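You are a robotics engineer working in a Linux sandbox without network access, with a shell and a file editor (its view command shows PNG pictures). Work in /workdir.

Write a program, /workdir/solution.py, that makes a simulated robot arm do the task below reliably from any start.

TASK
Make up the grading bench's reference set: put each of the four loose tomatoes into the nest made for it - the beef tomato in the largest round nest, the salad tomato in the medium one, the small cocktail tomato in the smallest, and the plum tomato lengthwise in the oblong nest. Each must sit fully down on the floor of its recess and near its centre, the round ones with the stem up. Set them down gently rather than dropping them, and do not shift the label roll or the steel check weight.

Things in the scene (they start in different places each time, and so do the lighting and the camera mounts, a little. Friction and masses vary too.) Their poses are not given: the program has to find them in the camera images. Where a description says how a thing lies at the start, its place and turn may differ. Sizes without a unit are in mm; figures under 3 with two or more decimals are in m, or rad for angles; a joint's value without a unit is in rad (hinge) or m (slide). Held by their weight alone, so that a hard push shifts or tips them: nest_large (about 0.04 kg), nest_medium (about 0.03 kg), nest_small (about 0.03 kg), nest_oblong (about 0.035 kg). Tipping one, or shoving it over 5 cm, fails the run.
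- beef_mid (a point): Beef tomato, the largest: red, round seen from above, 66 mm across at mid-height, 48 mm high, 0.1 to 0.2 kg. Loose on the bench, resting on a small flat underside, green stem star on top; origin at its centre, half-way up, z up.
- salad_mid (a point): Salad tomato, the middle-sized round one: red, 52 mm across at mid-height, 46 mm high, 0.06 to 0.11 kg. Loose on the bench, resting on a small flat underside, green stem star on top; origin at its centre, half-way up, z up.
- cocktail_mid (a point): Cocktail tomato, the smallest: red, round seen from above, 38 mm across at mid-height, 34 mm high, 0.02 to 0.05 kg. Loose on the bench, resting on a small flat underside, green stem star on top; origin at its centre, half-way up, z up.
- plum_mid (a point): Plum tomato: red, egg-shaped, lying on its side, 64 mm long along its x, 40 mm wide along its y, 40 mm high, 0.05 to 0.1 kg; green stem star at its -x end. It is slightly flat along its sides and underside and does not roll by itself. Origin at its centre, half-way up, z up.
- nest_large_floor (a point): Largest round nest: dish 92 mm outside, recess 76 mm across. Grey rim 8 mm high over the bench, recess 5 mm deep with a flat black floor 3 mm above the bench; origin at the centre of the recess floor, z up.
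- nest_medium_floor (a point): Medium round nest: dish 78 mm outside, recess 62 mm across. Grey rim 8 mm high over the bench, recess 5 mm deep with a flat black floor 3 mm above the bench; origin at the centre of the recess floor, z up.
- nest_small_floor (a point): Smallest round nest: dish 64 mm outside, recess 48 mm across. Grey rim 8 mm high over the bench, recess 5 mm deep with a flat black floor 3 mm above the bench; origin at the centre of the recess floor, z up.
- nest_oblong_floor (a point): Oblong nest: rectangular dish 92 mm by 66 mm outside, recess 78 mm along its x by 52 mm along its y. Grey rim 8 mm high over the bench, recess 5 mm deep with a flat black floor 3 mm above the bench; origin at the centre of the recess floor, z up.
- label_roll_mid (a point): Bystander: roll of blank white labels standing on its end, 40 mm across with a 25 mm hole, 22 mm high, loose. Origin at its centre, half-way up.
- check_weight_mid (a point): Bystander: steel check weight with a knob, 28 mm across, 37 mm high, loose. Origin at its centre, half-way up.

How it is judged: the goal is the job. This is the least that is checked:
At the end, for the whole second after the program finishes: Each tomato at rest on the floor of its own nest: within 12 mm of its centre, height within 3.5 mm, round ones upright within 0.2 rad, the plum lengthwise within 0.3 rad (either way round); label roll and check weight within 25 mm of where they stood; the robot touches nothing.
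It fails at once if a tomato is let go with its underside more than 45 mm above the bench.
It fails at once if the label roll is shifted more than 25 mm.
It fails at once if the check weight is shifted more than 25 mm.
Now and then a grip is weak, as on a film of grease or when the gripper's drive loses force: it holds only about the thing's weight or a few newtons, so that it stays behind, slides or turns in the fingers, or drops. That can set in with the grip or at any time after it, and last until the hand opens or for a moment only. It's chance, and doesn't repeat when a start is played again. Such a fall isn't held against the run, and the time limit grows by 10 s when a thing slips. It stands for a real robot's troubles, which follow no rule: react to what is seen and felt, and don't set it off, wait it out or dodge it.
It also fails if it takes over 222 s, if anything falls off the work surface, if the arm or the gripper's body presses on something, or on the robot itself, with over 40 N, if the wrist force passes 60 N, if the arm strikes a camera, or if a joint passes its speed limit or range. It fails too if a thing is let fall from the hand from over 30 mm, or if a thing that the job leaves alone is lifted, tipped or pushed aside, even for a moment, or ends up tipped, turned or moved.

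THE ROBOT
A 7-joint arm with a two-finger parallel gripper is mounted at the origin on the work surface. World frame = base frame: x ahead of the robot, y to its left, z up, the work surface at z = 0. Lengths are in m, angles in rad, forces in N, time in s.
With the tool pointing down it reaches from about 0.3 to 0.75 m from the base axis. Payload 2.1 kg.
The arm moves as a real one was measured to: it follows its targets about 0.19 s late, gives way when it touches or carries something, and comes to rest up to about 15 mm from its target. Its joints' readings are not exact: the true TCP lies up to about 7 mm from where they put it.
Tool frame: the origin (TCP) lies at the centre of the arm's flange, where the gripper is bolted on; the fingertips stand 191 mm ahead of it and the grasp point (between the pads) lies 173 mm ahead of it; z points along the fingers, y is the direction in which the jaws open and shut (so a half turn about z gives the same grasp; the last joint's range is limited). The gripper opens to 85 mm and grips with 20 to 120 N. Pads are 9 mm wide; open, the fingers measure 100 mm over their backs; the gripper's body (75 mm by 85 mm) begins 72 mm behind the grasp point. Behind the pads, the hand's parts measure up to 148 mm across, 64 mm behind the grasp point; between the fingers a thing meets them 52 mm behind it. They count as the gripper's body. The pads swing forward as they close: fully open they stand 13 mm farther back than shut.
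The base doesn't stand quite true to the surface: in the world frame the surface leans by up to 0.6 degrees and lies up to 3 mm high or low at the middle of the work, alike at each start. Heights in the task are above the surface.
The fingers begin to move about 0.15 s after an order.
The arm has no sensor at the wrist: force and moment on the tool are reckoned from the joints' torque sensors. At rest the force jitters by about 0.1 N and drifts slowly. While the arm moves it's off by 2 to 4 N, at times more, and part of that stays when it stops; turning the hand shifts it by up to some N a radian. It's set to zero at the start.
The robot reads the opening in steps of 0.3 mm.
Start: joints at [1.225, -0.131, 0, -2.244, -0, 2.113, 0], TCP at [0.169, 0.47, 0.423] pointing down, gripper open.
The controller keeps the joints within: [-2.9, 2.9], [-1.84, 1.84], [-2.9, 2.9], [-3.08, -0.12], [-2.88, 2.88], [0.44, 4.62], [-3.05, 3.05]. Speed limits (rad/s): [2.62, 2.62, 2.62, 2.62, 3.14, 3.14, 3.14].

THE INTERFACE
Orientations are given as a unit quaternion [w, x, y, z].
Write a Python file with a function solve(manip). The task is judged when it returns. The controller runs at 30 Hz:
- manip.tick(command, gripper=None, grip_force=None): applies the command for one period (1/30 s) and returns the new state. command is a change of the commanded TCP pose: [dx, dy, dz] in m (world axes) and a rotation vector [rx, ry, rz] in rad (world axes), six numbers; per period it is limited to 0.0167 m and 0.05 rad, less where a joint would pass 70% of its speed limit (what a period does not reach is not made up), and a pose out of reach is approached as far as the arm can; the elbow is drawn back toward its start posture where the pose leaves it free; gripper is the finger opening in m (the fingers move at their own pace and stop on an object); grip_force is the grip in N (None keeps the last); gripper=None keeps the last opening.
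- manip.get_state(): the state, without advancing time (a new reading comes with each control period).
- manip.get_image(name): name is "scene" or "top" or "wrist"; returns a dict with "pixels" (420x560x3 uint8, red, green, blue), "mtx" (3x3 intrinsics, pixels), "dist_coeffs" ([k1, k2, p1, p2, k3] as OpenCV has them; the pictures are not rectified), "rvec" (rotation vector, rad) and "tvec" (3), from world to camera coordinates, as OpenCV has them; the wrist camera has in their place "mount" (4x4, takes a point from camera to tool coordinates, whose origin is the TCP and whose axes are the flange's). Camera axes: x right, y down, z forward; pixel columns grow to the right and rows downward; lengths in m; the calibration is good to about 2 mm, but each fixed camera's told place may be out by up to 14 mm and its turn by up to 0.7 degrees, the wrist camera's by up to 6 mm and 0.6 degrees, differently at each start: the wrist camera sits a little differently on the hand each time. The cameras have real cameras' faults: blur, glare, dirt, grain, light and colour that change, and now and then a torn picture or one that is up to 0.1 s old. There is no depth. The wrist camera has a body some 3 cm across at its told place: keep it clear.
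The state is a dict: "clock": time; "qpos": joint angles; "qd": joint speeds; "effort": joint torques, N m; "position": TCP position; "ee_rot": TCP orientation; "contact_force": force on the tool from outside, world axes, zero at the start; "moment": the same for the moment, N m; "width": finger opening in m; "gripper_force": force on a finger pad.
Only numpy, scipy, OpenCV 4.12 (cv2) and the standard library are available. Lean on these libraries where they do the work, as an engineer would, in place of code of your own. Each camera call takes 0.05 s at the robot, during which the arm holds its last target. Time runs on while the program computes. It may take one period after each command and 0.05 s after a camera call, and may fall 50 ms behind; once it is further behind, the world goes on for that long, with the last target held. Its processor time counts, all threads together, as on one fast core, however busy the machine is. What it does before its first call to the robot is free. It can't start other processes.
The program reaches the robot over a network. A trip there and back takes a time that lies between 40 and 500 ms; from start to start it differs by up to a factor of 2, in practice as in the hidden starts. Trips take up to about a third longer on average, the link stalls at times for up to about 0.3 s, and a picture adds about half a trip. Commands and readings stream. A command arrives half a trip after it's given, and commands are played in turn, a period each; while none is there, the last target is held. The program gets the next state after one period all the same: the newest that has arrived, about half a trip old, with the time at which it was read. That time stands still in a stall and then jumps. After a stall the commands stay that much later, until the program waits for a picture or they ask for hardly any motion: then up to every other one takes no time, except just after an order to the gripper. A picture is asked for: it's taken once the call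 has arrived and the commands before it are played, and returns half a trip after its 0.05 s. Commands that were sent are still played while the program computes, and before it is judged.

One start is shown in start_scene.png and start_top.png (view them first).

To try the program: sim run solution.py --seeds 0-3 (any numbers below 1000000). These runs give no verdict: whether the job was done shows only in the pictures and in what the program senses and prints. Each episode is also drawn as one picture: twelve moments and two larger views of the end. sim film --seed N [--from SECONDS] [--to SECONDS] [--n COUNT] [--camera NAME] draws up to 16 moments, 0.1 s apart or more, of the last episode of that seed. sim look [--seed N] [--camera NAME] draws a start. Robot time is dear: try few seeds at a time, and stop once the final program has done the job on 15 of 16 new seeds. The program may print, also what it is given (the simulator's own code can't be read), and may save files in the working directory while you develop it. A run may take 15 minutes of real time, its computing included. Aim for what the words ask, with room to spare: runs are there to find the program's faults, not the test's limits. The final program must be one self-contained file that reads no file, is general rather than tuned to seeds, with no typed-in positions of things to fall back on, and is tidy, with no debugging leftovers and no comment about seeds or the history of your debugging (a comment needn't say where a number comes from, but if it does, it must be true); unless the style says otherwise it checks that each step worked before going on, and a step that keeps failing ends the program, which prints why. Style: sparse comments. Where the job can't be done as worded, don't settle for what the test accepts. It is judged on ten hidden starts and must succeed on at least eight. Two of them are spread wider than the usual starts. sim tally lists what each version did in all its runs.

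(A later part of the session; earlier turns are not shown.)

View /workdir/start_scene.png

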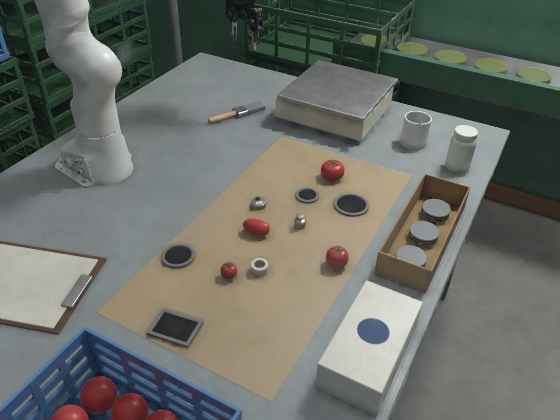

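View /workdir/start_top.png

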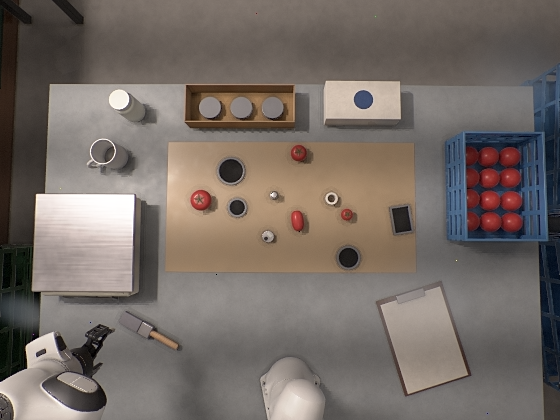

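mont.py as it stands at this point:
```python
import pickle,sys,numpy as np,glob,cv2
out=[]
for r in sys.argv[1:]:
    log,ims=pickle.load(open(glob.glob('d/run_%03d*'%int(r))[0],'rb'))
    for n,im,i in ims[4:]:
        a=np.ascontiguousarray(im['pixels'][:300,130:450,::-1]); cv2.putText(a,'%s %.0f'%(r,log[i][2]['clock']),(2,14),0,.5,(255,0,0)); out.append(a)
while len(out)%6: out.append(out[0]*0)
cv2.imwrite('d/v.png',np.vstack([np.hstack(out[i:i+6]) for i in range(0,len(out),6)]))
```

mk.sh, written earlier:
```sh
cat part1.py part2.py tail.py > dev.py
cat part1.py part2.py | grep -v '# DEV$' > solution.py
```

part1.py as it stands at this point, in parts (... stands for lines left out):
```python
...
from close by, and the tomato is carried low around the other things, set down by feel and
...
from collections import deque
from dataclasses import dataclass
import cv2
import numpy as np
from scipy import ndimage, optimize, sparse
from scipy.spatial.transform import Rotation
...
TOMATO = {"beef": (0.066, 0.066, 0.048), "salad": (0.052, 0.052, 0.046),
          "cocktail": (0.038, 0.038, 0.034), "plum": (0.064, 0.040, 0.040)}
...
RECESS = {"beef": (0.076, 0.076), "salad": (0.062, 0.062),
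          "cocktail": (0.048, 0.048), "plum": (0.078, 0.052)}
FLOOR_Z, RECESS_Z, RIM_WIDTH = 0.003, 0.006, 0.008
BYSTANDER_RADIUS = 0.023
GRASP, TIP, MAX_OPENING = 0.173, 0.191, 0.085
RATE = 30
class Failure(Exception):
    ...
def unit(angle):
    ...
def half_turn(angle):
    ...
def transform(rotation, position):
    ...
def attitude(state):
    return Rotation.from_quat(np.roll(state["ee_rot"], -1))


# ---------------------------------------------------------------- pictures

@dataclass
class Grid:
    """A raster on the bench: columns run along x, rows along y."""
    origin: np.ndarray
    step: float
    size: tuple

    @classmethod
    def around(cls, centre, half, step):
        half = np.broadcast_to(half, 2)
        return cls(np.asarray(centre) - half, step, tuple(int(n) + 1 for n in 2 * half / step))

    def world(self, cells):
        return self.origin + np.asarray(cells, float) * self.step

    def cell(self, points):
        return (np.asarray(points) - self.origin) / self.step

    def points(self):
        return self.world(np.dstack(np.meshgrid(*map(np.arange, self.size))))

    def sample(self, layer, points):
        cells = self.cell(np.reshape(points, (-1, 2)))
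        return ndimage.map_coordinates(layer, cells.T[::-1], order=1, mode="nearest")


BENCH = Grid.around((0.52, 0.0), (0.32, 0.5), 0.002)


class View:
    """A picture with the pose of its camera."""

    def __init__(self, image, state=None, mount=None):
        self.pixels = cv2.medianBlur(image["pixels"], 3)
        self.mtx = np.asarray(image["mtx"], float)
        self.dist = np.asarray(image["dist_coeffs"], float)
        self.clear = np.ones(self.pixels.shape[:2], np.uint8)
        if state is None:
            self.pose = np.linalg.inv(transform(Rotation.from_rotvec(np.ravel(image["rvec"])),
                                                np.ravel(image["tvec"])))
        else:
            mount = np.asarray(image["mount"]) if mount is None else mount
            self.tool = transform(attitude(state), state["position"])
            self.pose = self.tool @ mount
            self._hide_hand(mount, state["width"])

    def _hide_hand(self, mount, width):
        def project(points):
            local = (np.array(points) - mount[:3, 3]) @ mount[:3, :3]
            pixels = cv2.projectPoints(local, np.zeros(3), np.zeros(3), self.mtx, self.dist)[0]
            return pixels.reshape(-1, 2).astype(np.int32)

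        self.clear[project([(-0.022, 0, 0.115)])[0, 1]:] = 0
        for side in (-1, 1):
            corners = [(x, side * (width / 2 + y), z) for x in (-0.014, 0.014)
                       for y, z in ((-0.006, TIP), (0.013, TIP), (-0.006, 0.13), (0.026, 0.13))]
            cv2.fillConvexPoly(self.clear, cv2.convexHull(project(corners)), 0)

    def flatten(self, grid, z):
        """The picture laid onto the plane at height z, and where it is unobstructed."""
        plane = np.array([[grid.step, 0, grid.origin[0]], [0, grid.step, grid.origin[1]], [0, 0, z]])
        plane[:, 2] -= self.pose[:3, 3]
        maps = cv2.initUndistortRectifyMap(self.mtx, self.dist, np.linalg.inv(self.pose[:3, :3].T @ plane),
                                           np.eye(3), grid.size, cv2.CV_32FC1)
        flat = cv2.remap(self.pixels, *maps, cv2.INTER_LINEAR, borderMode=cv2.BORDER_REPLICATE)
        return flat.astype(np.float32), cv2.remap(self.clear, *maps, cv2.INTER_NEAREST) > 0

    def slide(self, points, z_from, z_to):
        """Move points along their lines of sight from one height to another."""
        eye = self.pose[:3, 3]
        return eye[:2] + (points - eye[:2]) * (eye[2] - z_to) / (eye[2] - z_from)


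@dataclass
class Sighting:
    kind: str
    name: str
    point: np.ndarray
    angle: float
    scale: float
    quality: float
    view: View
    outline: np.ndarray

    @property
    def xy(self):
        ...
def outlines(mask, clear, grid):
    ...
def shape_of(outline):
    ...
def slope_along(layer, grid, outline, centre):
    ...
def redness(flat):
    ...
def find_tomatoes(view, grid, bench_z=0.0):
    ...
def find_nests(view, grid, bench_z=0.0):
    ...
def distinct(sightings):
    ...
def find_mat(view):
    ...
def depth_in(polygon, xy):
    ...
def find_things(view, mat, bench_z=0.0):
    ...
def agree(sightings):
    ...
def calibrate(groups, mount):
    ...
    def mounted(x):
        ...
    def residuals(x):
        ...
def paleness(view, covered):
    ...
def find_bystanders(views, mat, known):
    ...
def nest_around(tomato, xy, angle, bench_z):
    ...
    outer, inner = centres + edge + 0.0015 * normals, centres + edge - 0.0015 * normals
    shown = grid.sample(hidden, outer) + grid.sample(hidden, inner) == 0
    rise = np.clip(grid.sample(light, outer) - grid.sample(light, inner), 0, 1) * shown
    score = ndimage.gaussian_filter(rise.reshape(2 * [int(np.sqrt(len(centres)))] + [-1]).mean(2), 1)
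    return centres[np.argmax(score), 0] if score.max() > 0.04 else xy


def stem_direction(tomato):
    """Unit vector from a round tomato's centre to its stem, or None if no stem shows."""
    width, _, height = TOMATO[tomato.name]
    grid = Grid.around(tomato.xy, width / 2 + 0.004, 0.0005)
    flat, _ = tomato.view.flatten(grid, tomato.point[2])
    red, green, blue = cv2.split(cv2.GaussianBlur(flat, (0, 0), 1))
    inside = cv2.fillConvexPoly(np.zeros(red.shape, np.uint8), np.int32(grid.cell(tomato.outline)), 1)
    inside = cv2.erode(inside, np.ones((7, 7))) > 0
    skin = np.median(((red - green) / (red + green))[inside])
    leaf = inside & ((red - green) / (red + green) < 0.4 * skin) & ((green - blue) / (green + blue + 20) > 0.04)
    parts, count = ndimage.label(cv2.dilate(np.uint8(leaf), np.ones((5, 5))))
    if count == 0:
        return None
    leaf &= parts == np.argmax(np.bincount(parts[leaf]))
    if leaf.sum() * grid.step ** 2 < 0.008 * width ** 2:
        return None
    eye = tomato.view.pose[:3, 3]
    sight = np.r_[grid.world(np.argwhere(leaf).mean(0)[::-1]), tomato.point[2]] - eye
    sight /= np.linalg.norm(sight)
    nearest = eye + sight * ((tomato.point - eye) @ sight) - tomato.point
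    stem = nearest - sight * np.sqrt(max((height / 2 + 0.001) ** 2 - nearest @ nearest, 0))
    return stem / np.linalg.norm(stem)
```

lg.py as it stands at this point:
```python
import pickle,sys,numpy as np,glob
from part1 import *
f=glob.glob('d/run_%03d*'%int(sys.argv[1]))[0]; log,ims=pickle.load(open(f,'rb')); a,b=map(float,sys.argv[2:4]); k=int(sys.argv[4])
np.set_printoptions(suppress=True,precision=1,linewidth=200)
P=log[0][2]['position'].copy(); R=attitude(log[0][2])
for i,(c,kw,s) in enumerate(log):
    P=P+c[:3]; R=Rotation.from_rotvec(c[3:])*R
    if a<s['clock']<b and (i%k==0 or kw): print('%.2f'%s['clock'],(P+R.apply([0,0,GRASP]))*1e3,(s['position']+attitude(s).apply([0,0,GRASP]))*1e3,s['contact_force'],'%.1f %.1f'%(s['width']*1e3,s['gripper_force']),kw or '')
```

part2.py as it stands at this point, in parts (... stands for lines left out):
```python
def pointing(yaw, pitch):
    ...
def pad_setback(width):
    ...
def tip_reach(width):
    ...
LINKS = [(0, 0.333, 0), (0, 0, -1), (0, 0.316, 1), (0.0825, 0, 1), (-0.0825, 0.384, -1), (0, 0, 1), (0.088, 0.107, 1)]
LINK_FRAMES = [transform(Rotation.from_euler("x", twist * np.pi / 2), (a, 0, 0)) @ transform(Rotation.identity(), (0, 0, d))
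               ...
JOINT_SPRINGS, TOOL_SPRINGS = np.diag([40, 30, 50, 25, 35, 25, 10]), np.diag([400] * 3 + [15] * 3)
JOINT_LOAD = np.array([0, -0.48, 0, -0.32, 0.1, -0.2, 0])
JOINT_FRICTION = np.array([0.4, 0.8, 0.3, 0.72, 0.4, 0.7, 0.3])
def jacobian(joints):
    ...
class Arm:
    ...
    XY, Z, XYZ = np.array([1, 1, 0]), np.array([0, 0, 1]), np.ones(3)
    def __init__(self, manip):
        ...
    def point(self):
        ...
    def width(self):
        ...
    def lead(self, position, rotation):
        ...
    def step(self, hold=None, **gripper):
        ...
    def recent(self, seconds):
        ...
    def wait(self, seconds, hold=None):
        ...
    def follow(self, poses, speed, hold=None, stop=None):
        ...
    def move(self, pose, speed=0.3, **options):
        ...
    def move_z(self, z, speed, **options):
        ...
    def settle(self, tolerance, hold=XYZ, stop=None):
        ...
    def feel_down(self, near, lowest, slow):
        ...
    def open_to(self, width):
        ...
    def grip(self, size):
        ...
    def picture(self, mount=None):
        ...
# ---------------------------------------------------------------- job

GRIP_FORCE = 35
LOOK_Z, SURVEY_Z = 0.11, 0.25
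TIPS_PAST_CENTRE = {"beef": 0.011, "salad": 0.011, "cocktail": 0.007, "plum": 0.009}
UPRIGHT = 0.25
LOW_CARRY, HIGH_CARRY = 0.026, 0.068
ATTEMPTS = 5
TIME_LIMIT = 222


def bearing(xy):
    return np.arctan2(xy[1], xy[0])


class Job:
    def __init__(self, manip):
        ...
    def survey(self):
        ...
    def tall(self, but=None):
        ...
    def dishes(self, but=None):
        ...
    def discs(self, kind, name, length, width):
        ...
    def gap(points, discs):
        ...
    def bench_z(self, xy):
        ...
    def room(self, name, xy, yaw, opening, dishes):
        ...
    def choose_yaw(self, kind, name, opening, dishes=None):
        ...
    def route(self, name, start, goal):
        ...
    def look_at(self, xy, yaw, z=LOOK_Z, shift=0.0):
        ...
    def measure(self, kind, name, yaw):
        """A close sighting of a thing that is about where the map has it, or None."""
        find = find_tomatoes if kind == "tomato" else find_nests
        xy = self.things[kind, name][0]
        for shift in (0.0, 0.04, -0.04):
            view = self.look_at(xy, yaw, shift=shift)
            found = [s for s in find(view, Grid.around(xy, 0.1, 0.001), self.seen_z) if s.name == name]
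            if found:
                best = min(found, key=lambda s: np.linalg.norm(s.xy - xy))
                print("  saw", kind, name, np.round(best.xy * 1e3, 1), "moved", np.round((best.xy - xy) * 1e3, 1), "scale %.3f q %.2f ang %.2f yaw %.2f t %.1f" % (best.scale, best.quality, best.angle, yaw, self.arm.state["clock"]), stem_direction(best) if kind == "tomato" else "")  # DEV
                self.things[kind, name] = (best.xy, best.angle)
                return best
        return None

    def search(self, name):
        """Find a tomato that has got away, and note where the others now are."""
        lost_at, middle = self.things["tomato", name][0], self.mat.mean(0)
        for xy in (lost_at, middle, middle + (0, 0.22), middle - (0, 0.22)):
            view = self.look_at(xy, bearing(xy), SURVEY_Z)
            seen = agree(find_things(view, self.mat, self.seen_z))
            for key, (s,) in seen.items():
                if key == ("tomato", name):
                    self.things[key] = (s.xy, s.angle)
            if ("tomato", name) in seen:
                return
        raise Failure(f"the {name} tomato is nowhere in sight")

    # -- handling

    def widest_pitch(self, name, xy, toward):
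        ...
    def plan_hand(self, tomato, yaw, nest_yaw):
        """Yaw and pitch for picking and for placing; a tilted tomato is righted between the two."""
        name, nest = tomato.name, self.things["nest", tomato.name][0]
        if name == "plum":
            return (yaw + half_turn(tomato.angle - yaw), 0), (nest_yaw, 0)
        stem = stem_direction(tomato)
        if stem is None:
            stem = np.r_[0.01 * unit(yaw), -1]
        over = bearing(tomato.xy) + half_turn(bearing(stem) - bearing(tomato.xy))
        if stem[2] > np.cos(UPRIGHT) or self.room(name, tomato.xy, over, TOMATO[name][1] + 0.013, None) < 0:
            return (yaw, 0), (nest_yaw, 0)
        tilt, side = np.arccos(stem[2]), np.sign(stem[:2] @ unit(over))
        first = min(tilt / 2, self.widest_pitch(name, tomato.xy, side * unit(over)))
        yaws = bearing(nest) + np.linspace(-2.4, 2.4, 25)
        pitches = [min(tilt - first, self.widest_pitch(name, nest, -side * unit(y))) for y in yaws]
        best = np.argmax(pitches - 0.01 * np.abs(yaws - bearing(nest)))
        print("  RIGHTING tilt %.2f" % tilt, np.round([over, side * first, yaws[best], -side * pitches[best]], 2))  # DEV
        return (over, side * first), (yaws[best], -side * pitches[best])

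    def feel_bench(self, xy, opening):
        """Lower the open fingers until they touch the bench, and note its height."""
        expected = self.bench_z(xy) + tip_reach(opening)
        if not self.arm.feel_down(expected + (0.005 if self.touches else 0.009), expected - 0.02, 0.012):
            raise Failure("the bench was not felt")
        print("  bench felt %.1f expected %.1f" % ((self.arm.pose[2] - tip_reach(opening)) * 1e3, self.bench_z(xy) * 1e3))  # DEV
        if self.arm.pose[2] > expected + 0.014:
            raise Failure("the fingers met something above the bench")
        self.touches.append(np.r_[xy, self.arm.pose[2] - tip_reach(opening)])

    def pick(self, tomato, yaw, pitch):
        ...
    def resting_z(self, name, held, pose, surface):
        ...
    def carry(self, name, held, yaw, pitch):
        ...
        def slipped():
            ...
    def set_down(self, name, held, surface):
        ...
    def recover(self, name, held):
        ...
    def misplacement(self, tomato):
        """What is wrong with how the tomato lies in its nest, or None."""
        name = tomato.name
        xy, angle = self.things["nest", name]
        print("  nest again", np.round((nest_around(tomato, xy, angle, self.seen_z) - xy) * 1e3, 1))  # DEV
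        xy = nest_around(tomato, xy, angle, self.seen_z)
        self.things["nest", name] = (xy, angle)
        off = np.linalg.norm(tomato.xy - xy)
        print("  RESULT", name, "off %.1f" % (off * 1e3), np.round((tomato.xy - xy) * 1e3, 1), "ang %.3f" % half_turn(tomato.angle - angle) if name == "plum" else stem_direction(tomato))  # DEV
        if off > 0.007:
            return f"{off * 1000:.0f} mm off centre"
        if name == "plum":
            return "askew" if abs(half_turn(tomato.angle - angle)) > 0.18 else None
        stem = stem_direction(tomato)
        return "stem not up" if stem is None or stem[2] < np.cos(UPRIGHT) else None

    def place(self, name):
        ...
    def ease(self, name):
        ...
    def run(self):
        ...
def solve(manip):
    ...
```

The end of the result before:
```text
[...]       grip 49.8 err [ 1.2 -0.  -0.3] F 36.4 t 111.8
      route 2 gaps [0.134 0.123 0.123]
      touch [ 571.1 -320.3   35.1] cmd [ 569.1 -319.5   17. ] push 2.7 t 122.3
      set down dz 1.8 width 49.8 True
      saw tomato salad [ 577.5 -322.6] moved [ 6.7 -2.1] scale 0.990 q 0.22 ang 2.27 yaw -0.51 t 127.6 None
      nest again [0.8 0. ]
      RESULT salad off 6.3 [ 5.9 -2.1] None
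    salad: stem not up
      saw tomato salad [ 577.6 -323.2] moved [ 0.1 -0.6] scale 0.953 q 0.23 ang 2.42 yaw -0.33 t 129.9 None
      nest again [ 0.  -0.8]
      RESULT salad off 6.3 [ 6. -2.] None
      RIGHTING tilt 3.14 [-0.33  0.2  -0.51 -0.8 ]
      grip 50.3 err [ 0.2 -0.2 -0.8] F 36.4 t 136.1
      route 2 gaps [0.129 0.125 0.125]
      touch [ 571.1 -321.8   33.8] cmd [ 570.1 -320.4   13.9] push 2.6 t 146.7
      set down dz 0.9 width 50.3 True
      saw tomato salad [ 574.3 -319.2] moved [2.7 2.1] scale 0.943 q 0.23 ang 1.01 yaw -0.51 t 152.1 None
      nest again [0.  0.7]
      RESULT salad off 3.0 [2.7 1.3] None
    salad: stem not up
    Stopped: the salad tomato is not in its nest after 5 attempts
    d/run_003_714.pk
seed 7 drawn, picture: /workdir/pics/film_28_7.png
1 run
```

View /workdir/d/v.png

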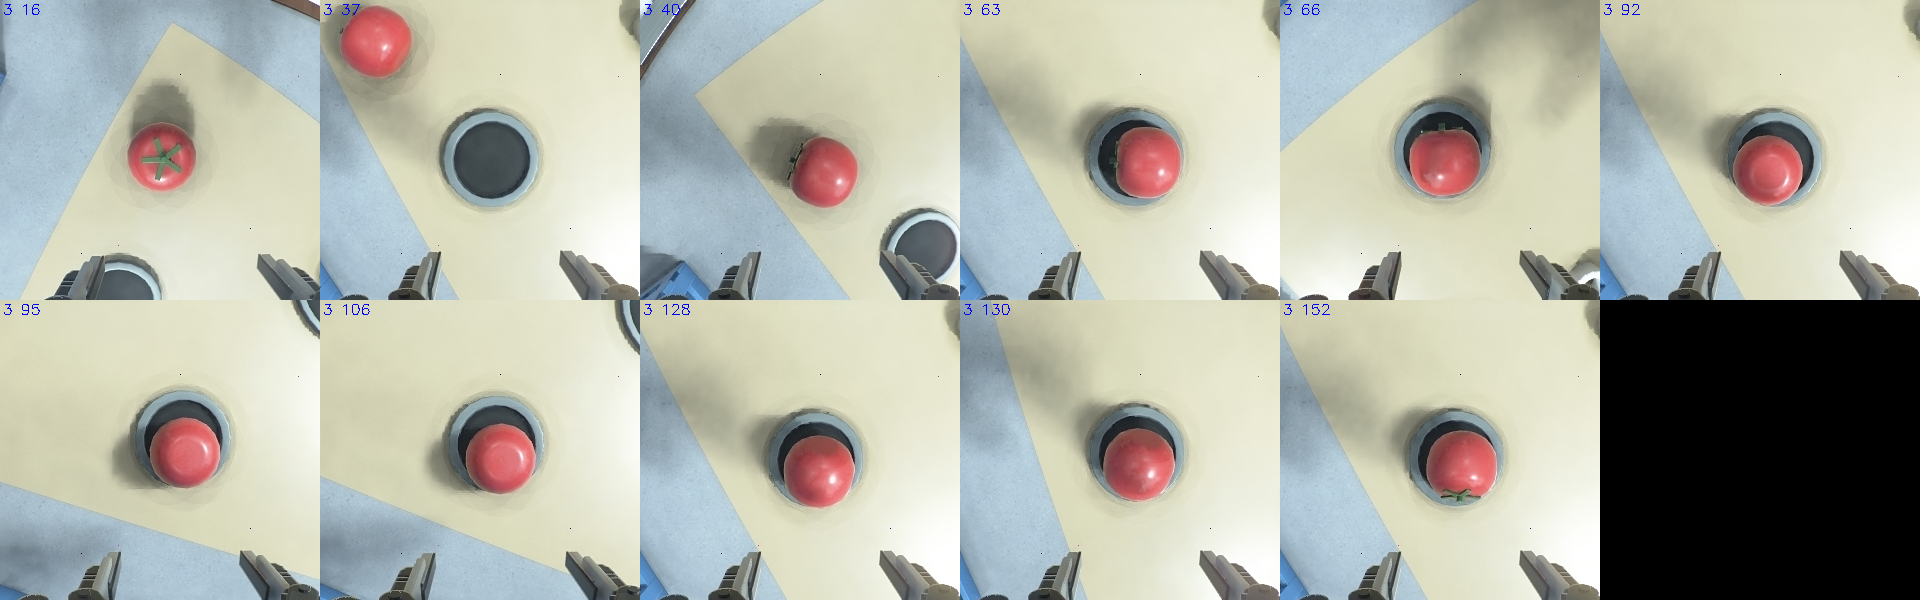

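```bash
cd /workdir; python3 - <<'E'
s=open('part1.py').read()
a=s.index('def stem_direction')
s=s[:a]+'''def stem_direction(tomato):
    """Unit vector from a round tomato's centre to its stem, or None if no stem shows."""
    width, _, height = TOMATO[tomato.name]
    grid = Grid.around(tomato.xy, width + 0.02, 0.0005)
    flat, _ = tomato.view.flatten(grid, tomato.point[2])
    red, green, blue = cv2.split(np.log(cv2.GaussianBlur(flat, (0, 0), 1) + 20))
    body = cv2.fillConvexPoly(np.zeros(red.shape, np.uint8), np.int32(grid.cell(tomato.outline)), 1)
    within = cv2.erode(body, np.ones((7, 7))) > 0
    around = cv2.distanceTransform(1 - body, cv2.DIST_L2, 3) * grid.step
    cool, leafy = green - red, green - blue
    on_top = within & (cool > 0.35 * np.median(cool[within])) & (leafy > 0.08)
    on_edge = (around < 0.007) & (cool > np.median(cool[around > 0.015]) + 0.04) & (cool > 0) & (leafy > 0.12)
    leaf = on_top | on_edge
    parts, count = ndimage.label(cv2.dilate(np.uint8(leaf), np.ones((7, 7))))
    if count == 0:
        return None
    leaf &= parts == np.argmax(np.bincount(parts[leaf]))
    DBG.append(np.hstack([flat[..., ::-1], np.where(leaf[..., None], 255, flat[..., ::-1] * 0.4)]))  # DEV
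    if leaf.sum() * grid.step ** 2 < 1e-5:
        return None
    eye = tomato.view.pose[:3, 3]
    sight = np.r_[grid.world(np.argwhere(leaf).mean(0)[::-1]), tomato.point[2]] - eye
    sight /= np.linalg.norm(sight)
    nearest = eye + sight * ((tomato.point - eye) @ sight) - tomato.point
    stem = nearest - sight * np.sqrt(max((height / 2 + 0.001) ** 2 - nearest @ nearest, 0))
    return stem / np.linalg.norm(stem)
DBG = []  # DEV
'''
open('part1.py','w').write(s)
E
cat > t3.py <<'E'
from part1 import *
import part1,pickle,glob,sys
out=[]
for r in sys.argv[1:]:
    log,ims=pickle.load(open(glob.glob('d/run_%03d*'%int(r))[0],'rb'))
    for n,im,i in ims[4:]:
        v=View(im,log[i][2]); 
        for t in find_tomatoes(v,Grid.around(v.pose[:2,3],.08,.001),.003):
            if t.name=='plum': continue
            DBG.clear(); s=stem_direction(t)
            a=cv2.resize(np.uint8(DBG[0]),(300,150),interpolation=cv2.INTER_AREA) if DBG else np.zeros((150,300,3),np.uint8)
            cv2.putText(a,'%s %.0f %s %s'%(r,log[i][2]['clock'],t.name,'None' if s is None else '%.2f'%np.arccos(s[2])),(152,14),0,.4,(0,255,255)); out.append(a)
while len(out)%6: out.append(out[0]*0)
cv2.imwrite('d/v.png',np.vstack([np.hstack(out[i:i+6]) for i in range(0,len(out),6)]))
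E
python3 t3.py 0 1 2 3
```

View /workdir/d/v.png

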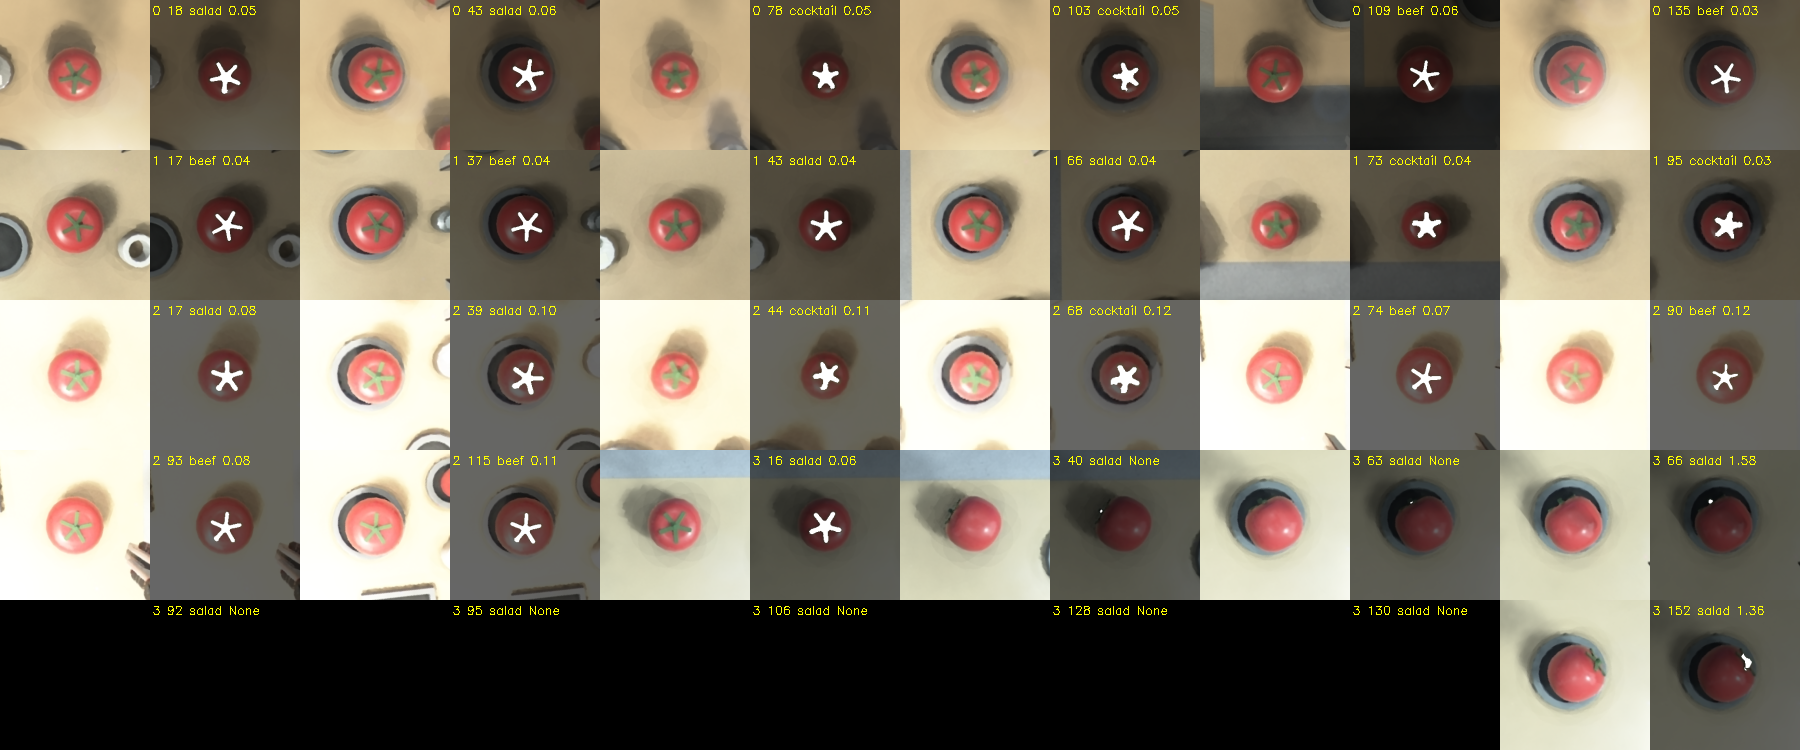

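```bash
cd /workdir; python3 - <<'E'
s=open('part1.py').read()
s=s.replace("grid.step ** 2 < 1e-5","grid.step ** 2 < 3e-6").replace('''    outline: np.ndarray

''','''    outline: np.ndarray
    stem: np.ndarray = None

''')
open('part1.py','w').write(s)
s=open('part2.py').read()
s=s.replace("TIME_LIMIT = 222\n","").replace("ATTEMPTS = 5","ATTEMPTS = 6")
s=s.replace('''                self.things[kind, name] = (best.xy, best.angle)
                return best
        return None
''','''                self.things[kind, name] = (best.xy, best.angle)
                if kind == "tomato" and name != "plum":
                    best.stem = self.find_stem(best)
                return best
        return None

    def find_stem(self, tomato):
        """Direction of the stem, looking from the sides if need be; straight down if it stays hidden."""
        stem = stem_direction(tomato)
        yaw = bearing(tomato.xy) + half_turn(tomato.angle - bearing(tomato.xy))
        for shift in (0.15, -0.15):
            spot = tomato.xy + 0.05 * unit(yaw) + shift * unit(yaw + np.pi / 2)
            if stem is None and depth_in(self.mat, spot) > -0.06 and np.linalg.norm(spot) > 0.3:
                view = self.look_at(tomato.xy, yaw, shift=shift)
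                for aside in find_tomatoes(view, Grid.around(tomato.xy, 0.06, 0.001), self.seen_z):
                    if aside.name == tomato.name:
                        stem = stem_direction(aside)
                        print("  aside", stem)  # DEV
        return np.array([0, 0, -1.0]) if stem is None else stem
''')
a=s.index('        stem = stem_direction(tomato)\n        if stem is None:\n            stem = np.r_'); b=s.index('    def feel_bench')
s=s[:a]+'''        tilt, ahead = np.arccos(tomato.stem[2]), bearing(tomato.xy)
        leans = [bearing(tomato.stem)] if tilt < 3 else np.arange(12) * np.pi / 6
        leans = [lean for lean in leans if self.room(name, tomato.xy, lean, TOMATO[name][1] + 0.013, None) > 0]
        if tilt < UPRIGHT or not leans:
            return (yaw, 0), (nest_yaw, 0)
        first, lean = max((min(tilt / 2, self.widest_pitch(name, tomato.xy, unit(lean))), lean) for lean in leans)
        over = ahead + half_turn(lean - ahead)
        side = np.sign(np.cos(over - lean))
        yaws = bearing(nest) + np.linspace(-2.4, 2.4, 25)
        pitches = [min(tilt - first, self.widest_pitch(name, nest, -side * unit(y))) for y in yaws]
        best = np.argmax(pitches - 0.01 * np.abs(yaws - over))
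        print("  RIGHTING tilt %.2f" % tilt, np.round([over, side * first, yaws[best], -side * pitches[best]], 2))  # DEV
        return (over, side * first), (yaws[best], -side * pitches[best])

'''+s[b:]
s=s.replace('''        stem = stem_direction(tomato)
        return "stem not up" if stem is None or stem[2] < np.cos(UPRIGHT) else None''','''        return "stem not up" if tomato.stem[2] < np.cos(UPRIGHT) else None''')
open('part2.py','w').write(s)
E
cat > exp2.py <<'E'


_follow=Arm.follow; _n=[0]
def follow(self,poses,speed,hold=None,stop=None):
    if speed==0.13:
        _n[0]+=1
        if _n[0]%2:
            k=[0]; w=self.width; at=int(len(poses)*1.1)
            def stop2():
                k[0]+=1
                if k[0]==at: self.step(gripper=w+.006); print("  DROP",self.state['clock'])
                if k[0]==at+6: self.step(gripper=w-.010)
                return stop()
            return _follow(self,poses,speed,hold,stop2)
    return _follow(self,poses,speed,hold,stop)
Arm.follow=follow
E
sh mk.sh; cat dev.py exp1.py > x.py; sim run x.py --seeds 7;  cat dev.py exp2.py > x.py; sim run x.py --seeds 10; python3 mont.py 4 5
```

View /workdir/d/v.png

```text
seed 7: ran (103.36 s, 0.11 s of it while the program computed)
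  peaks (forces smoothed over 0.04 s; joint_speed as a share of its limit): {'wrist_N': 5.91, 'joint_speed': 0.67}
  printed:
    CAL [-0.8 -0.4  0.5  1.3 -2.2 -0.   4.7  1.7 -0.4] rms 0.31 11 [2.  1.7 2.  4.3 4.8 1.  3.2 5.9 5.5]
    BYS [(0.132, [0.532, -0.022]), (0.062, [0.582, 0.192]), (0.038, [0.532, -0.148])]
      saw tomato salad [ 440.4 -353.2] moved [ 0.1 -4.8] scale 0.979 q 0.25 ang 1.59 yaw 0.53 t 15.7 [-0.04703934 -0.02502931  0.99857941]
      grip 49.5 err [ 1.9 -1.7  1.4] F 36.3 t 22.0
      touch [ 442.9 -353.1   31.7] cmd [ 442.4 -352.    20.7] push 2.6 t 31.6
      set down dz -1.8 width 49.5 True
      saw nest salad [ 570.  -318.3] moved [-0.2 -2.8] scale 0.999 q 0.87 ang 2.09 yaw -0.51 t 36.7 
      saw tomato salad [ 452.9 -354.5] moved [12.5 -1.3] scale 0.928 q 0.26 ang 2.15 yaw -0.68 t 39.4 None
      aside None
      RIGHTING tilt 3.14 [-2.09  0.8  -2.11 -0.8 ]
      grip 50.6 err [1.9 1.2 1.8] F 36.4 t 53.2
      route 16 gaps [0.172 0.119 0.119]
      touch [ 573.5 -315.5   28.3] cmd [ 572.2 -314.6   15.6] push 2.6 t 62.6
      set down dz -2.9 width 50.6 True
      saw tomato salad [ 581.  -325.6] moved [11.  -7.3] scale 0.978 q 0.24 ang 2.70 yaw -0.51 t 68.0 [-0.15854448  0.05398801  0.98587471]
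      nest again [0.8 0.7]
      RESULT salad off 13.1 [10.3 -8.1] [-0.15854448  0.05398801  0.98587471]
    salad: 13 mm off centre
      saw tomato salad [ 580.6 -325.8] moved [-0.4 -0.2] scale 0.998 q 0.25 ang 3.00 yaw -0.69 t 70.3 [-0.15012365  0.05300168  0.98724552]
      nest again [0. 0.]
      RESULT salad off 12.9 [ 9.9 -8.3] [-0.15012365  0.05300168  0.98724552]
      grip 49.8 err [ 2.  -1.8  1.2] F 36.3 t 76.6
      route 2 gaps [0.132 0.124 0.124]
      touch [ 571.5 -318.    35. ] cmd [ 573.1 -318.8   22.4] push 2.6 t 82.6
      set down dz -0.5 width 49.8 True
      saw tomato salad [ 573.9 -319.1] moved [ 3.1 -1.6] scale 1.006 q 0.25 ang 1.64 yaw -0.51 t 86.7 [-0.06543553 -0.03259509  0.9973243 ]
      nest again [ 0.  -0.8]
      RESULT salad off 3.3 [ 3.1 -0.8] [-0.06543553 -0.03259509  0.9973243 ]
      saw tomato cocktail [643.5 324.3] moved [-4.8  8. ] scale 0.968 q 0.28 ang -3.01 yaw 1.65 t 91.2 [-0.01279992 -0.0450794   0.9989014 ]
    Stopped: the arm does not reach its target
    d/run_004_714.pk
seed 7 drawn, picture: /workdir/pics/film_29_7.png
1 run
seed 10: ran (208.73 s, 0.28 s of it while the program computed)
  peaks (forces smoothed over 0.04 s; joint_speed as a share of its limit): {'wrist_N': 13.68, 'joint_speed': 0.5}
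  printed:
    CAL [-2.9 -2.9  0.1  4.7 -1.4 -0.   1.   0.5  0. ] rms 0.34 11 [2.1 2.1 1.9 5.2 5.2 1.  3.2 5.9 5.8]
    BYS [(0.158, [0.486, -0.046]), (0.091, [0.51, 0.166]), (0.075, [0.58, -0.18])]
      saw nest beef [542.4  68.3] moved [-0.2  1. ] scale 0.986 q 0.95 ang 1.14 yaw -0.23 t 14.3 
      saw tomato beef [ 698.1 -151.2] moved [2.7 1.9] scale 0.990 q 0.28 ang -2.91 yaw -0.22 t 17.2 [-0.05157841 -0.01202661  0.99859653]
      touch [ 695.8 -150.2    8.9] cmd [ 698.1 -151.2   -5.8] push 2.6 t 22.3
      bench felt 4.1 expected 1.0
      grip 63.7 err [-1.4  0.3 -0.3] F 39.5 t 25.7
      route 38 gaps [0.063 0.03  0.043]
      DROP 28.7583
    beef: slipped at 30 s
      width after slip 53.7 F 0.0 [0.589 0.076 0.053]
      saw tomato beef [682.2  21.1] moved [-1.4  0.2] scale 0.968 q 0.29 ang 1.48 yaw 1.34 t 37.4 [-0.00960677 -0.03938254  0.99917802]
      touch [680.6  20.3   9. ] cmd [682.2  21.1  -4.2] push 3.5 t 42.7
      bench felt 4.2 expected 4.1
      grip 63.4 err [-0.9 -0.1  0.8] F 39.7 t 46.6
      route 19 gaps [0.05  0.03  0.043]
      touch [542.1  69.9  30.1] cmd [542.1  68.3  14. ] push 2.7 t 54.5
      set down dz -2.1 width 63.4 True
      saw tomato beef [544.4  70.7] moved [2.  2.4] scale 0.985 q 0.23 ang 2.33 yaw -0.22 t 58.6 [-0.01255323 -0.00792068  0.99988983]
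      nest again [0.8 0.8]
      RESULT beef off 2.1 [1.2 1.7] [-0.01255323 -0.00792068  0.99988983]
    beef: in its nest at 59 s
      saw nest salad [679.7  87.6] moved [-0.5  3.5] scale 0.997 q 0.96 ang 1.43 yaw 0.12 t 61.2 
      saw tomato salad [ 517.2 -319.9] moved [ 5.  -6.5] scale 0.966 q 0.27 ang -2.73 yaw -0.55 t 64.8 [-0.05192815 -0.00151874  0.99864967]
      touch [ 517.1 -319.8   11.7] cmd [ 5.172e+02 -3.199e+02 -5.000e-01] push 2.6 t 70.7
      bench felt 2.8 expected 4.1
      grip 49.8 err [-1.1 -0.1  0. ] F 36.5 t 73.5
      route 59 gaps [0.101 0.038 0.073]
      DROP 77.3417
    salad: slipped at 78 s
      width after slip 46.1 F 34.6 [ 0.681 -0.017  0.056]
      touch [682.3 -25.3  52.2] cmd [682.3 -20.3  30.6] push 7.1 t 80.7
      set down dz 21.5 width 46.1 True
      saw tomato salad [686.6 -34.3] moved [-1.4  0.5] scale 0.976 q 0.28 ang 0.95 yaw -0.05 t 87.9 [-0.05515461 -0.02021149  0.99827324]
      touch [684.  -35.2  12.7] cmd [686.6 -34.3  -0. ] push 2.6 t 92.9
      bench felt 3.8 expected 4.1
      grip 49.8 err [-0.3  0.3  1.2] F 36.4 t 96.6
      route 17 gaps [0.053 0.049 0.074]
      touch [679.   85.1  33.5] cmd [679.3  87.5  19.3] push 2.6 t 104.5
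      set down dz -1.4 width 49.8 True
      saw tomato salad [679.8  86.8] moved [ 0.1 -0.7] scale 0.946 q 0.20 ang 2.04 yaw 0.13 t 108.7 [-0.02149879 -0.06567932  0.99760916]
      nest again [0.8 0. ]
      RESULT salad off 1.0 [-0.6 -0.7] [-0.02149879 -0.06567932  0.99760916]
    salad: in its nest at 109 s
      saw nest plum [625.3 231.5] moved [-2.2  3.8] scale 0.999 q 0.91 ang 2.89 yaw -0.27 t 111.2 
      saw tomato plum [576.5 -31.2] moved [1.3 1.4] scale 0.962 q 0.28 ang 0.88 yaw 0.87 t 114.2 None
      touch [576.3 -31.4  14.9] cmd [576.5 -31.2   2.8] push 3.1 t 119.3
      bench felt 2.5 expected 3.9
      grip 38.4 err [-1.2  0.3 -0.6] F 36.3 t 122.1
      route 104 gaps [0.034 0.023 0.074]
      DROP 127.525
    plum: slipped at 129 s
      width after slip 28.4 F 0.0 [0.381 0.262 0.056]
      saw tomato plum [389.5 126. ] moved [ 0.  -0.1] scale 0.983 q 0.29 ang -2.89 yaw 0.27 t 135.7 None
      touch [388.5 125.5  12.4] cmd [389.5 126.    0.6] push 7.3 t 140.7
      bench felt 0.0 expected 3.4
      grip 38.4 err [-0.9 -0.3 -0. ] F 36.0 t 143.6
      route 49 gaps [0.069 0.037 0.074]
      touch [623.2 232.7  33.2] cmd [624.3 231.7  21.8] push 2.8 t 153.5
      set down dz -0.1 width 38.4 True
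      saw tomato plum [623.9 233.1] moved [-1.4  1.7] scale 1.031 q 0.19 ang 2.88 yaw -0.25 t 157.9 [ 0.95210158 -0.2045298   0.22731068]
      nest again [0.  0.7]
      RESULT plum off 1.7 [-1.4  0.9] ang -0.010
    plum: in its nest at 158 s
      saw nest cocktail [ 478.5 -172.1] moved [ 1.3 -3.3] scale 0.979 q 1.01 ang 0.96 yaw -0.34 t 161.5 
      saw tomato cocktail [470.5 226.6] moved [-2.7  2.6] scale 0.949 q 0.28 ang 2.60 yaw -0.61 t 164.9 [-0.05337815  0.00538924  0.99855983]
      touch [468.9 225.3  14.3] cmd [470.5 226.6   3.2] push 4.0 t 170.2
      bench felt 1.5 expected 1.4
      grip 35.0 err [-0.3 -0.   1.3] F 34.9 t 174.0
      route 53 gaps [0.027 0.027 0.057]
      DROP 177.675
    cocktail: slipped at 179 s
      width after slip 25.0 F 0.0 [ 0.41  -0.088  0.06 ]
      saw tomato cocktail [400.6  27.1] moved [-0.1  1.5] scale 0.924 q 0.28 ang -3.01 yaw 0.06 t 185.5 [-0.04893372 -0.0172091   0.99865376]
      touch [398.2  28.2  12.9] cmd [400.6  27.1   1.5] push 7.5 t 190.4
      bench felt 0.1 expected 1.4
      grip 35.0 err [-0.3 -0.2  1.1] F 34.9 t 194.2
      route 26 gaps [0.067 0.039 0.057]
      touch [ 480.1 -169.3   25.9] cmd [ 478.2 -172.    14.3] push 2.5 t 202.8
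      set down dz -7.4 width 36.7 True
      saw tomato cocktail [ 482.9 -169.5] moved [4.3 2.6] scale 0.954 q 0.26 ang 2.07 yaw -0.35 t 206.8 [ 0.00391167 -0.01860728  0.99981922]
      nest again [ 0.7 -0.8]
      RESULT cocktail off 4.9 [3.6 3.3] [ 0.00391167 -0.01860728  0.99981922]
    cocktail: in its nest at 207 s
    d/run_005_2511.pk
seed 10 drawn, picture: /workdir/pics/film_30_10.png
1 run
```

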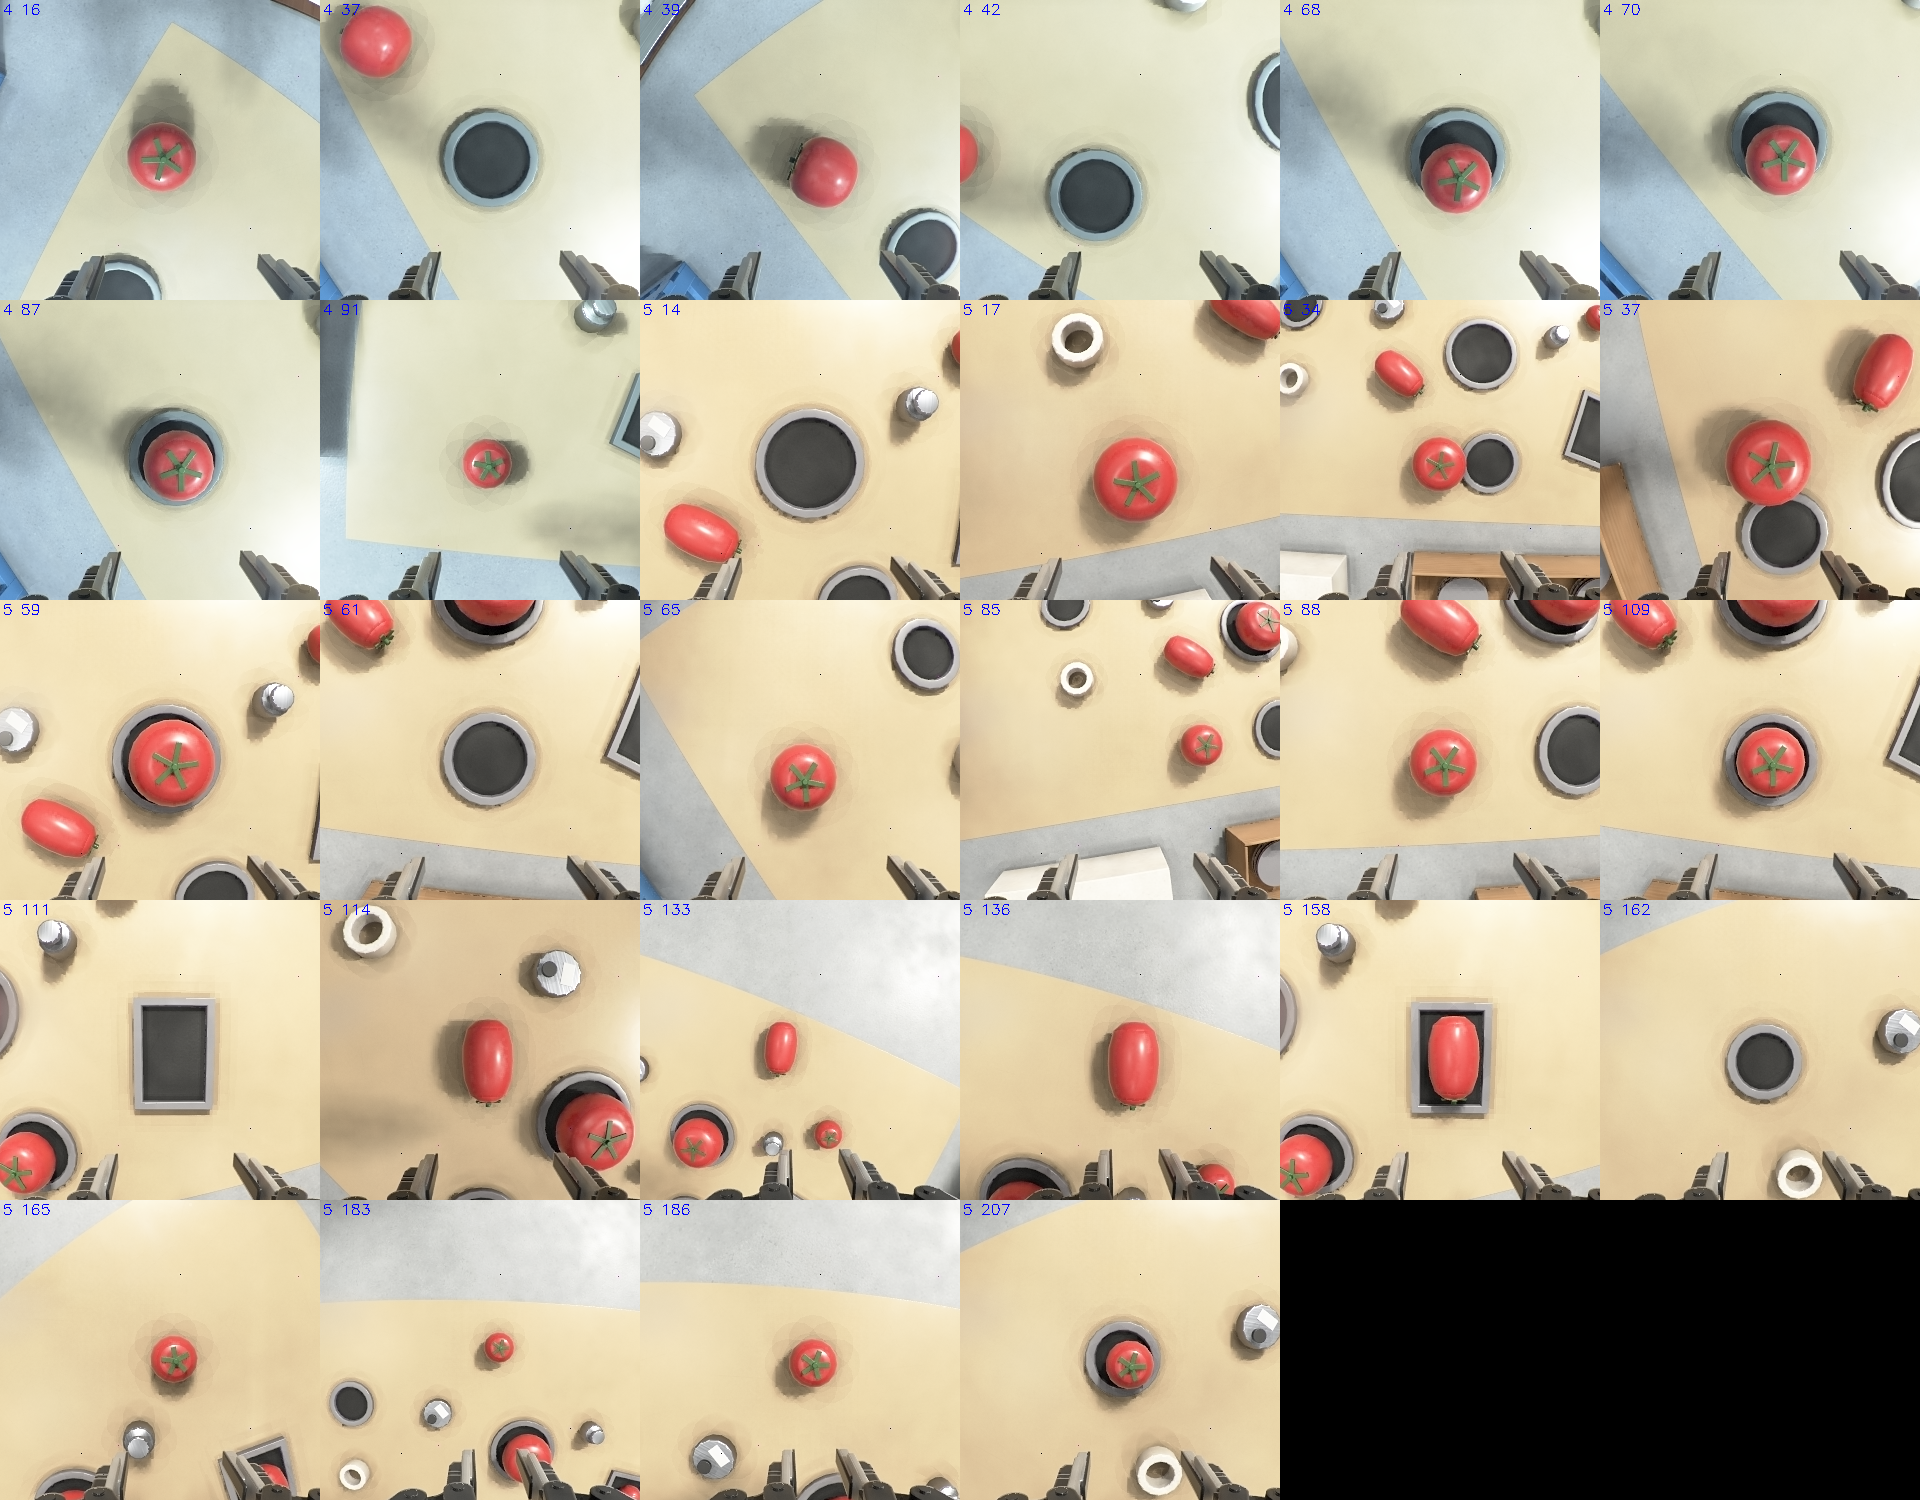

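```bash
cd /workdir; cat > t4.py <<'E'
from part1 import *
import pickle,glob,sys
out=[]
for r,ts in ((3,(40,63,66,152,128)),(4,(39,)),(2,(120,141)),(1,(103,130)),(0,(49,72))):
    log,ims=pickle.load(open(glob.glob('d/run_%03d*'%int(r))[0],'rb'))
    for n,im,i in ims[4:]:
        if round(log[i][2]['clock']) not in ts: continue
        v=View(im,log[i][2]); t=find_tomatoes(v,Grid.around(v.pose[:2,3],.08,.001),.003)[0]
        v.pixels=im['pixels']
        flat,_=v.flatten(Grid.around(t.xy,.045,.0005),t.point[2]); R,G,B=cv2.split(np.log(cv2.GaussianBlur(flat,(0,0),1.5)+20))
        g=lambda x:np.dstack([np.clip(128+x*500,0,255)]*3)
        out.append(np.vstack([flat[...,::-1],g(G-R),g(G-B),g(2*G-R-B-.1)]))
cv2.imwrite('d/v.png',np.hstack(out))
E
python3 t4.py
```

View /workdir/d/v.png

```text
[ WARN:0@0.614] global loadsave.cpp:1063 imwrite_ Unsupported depth image for selected encoder is fallbacked to CV_8U.
```

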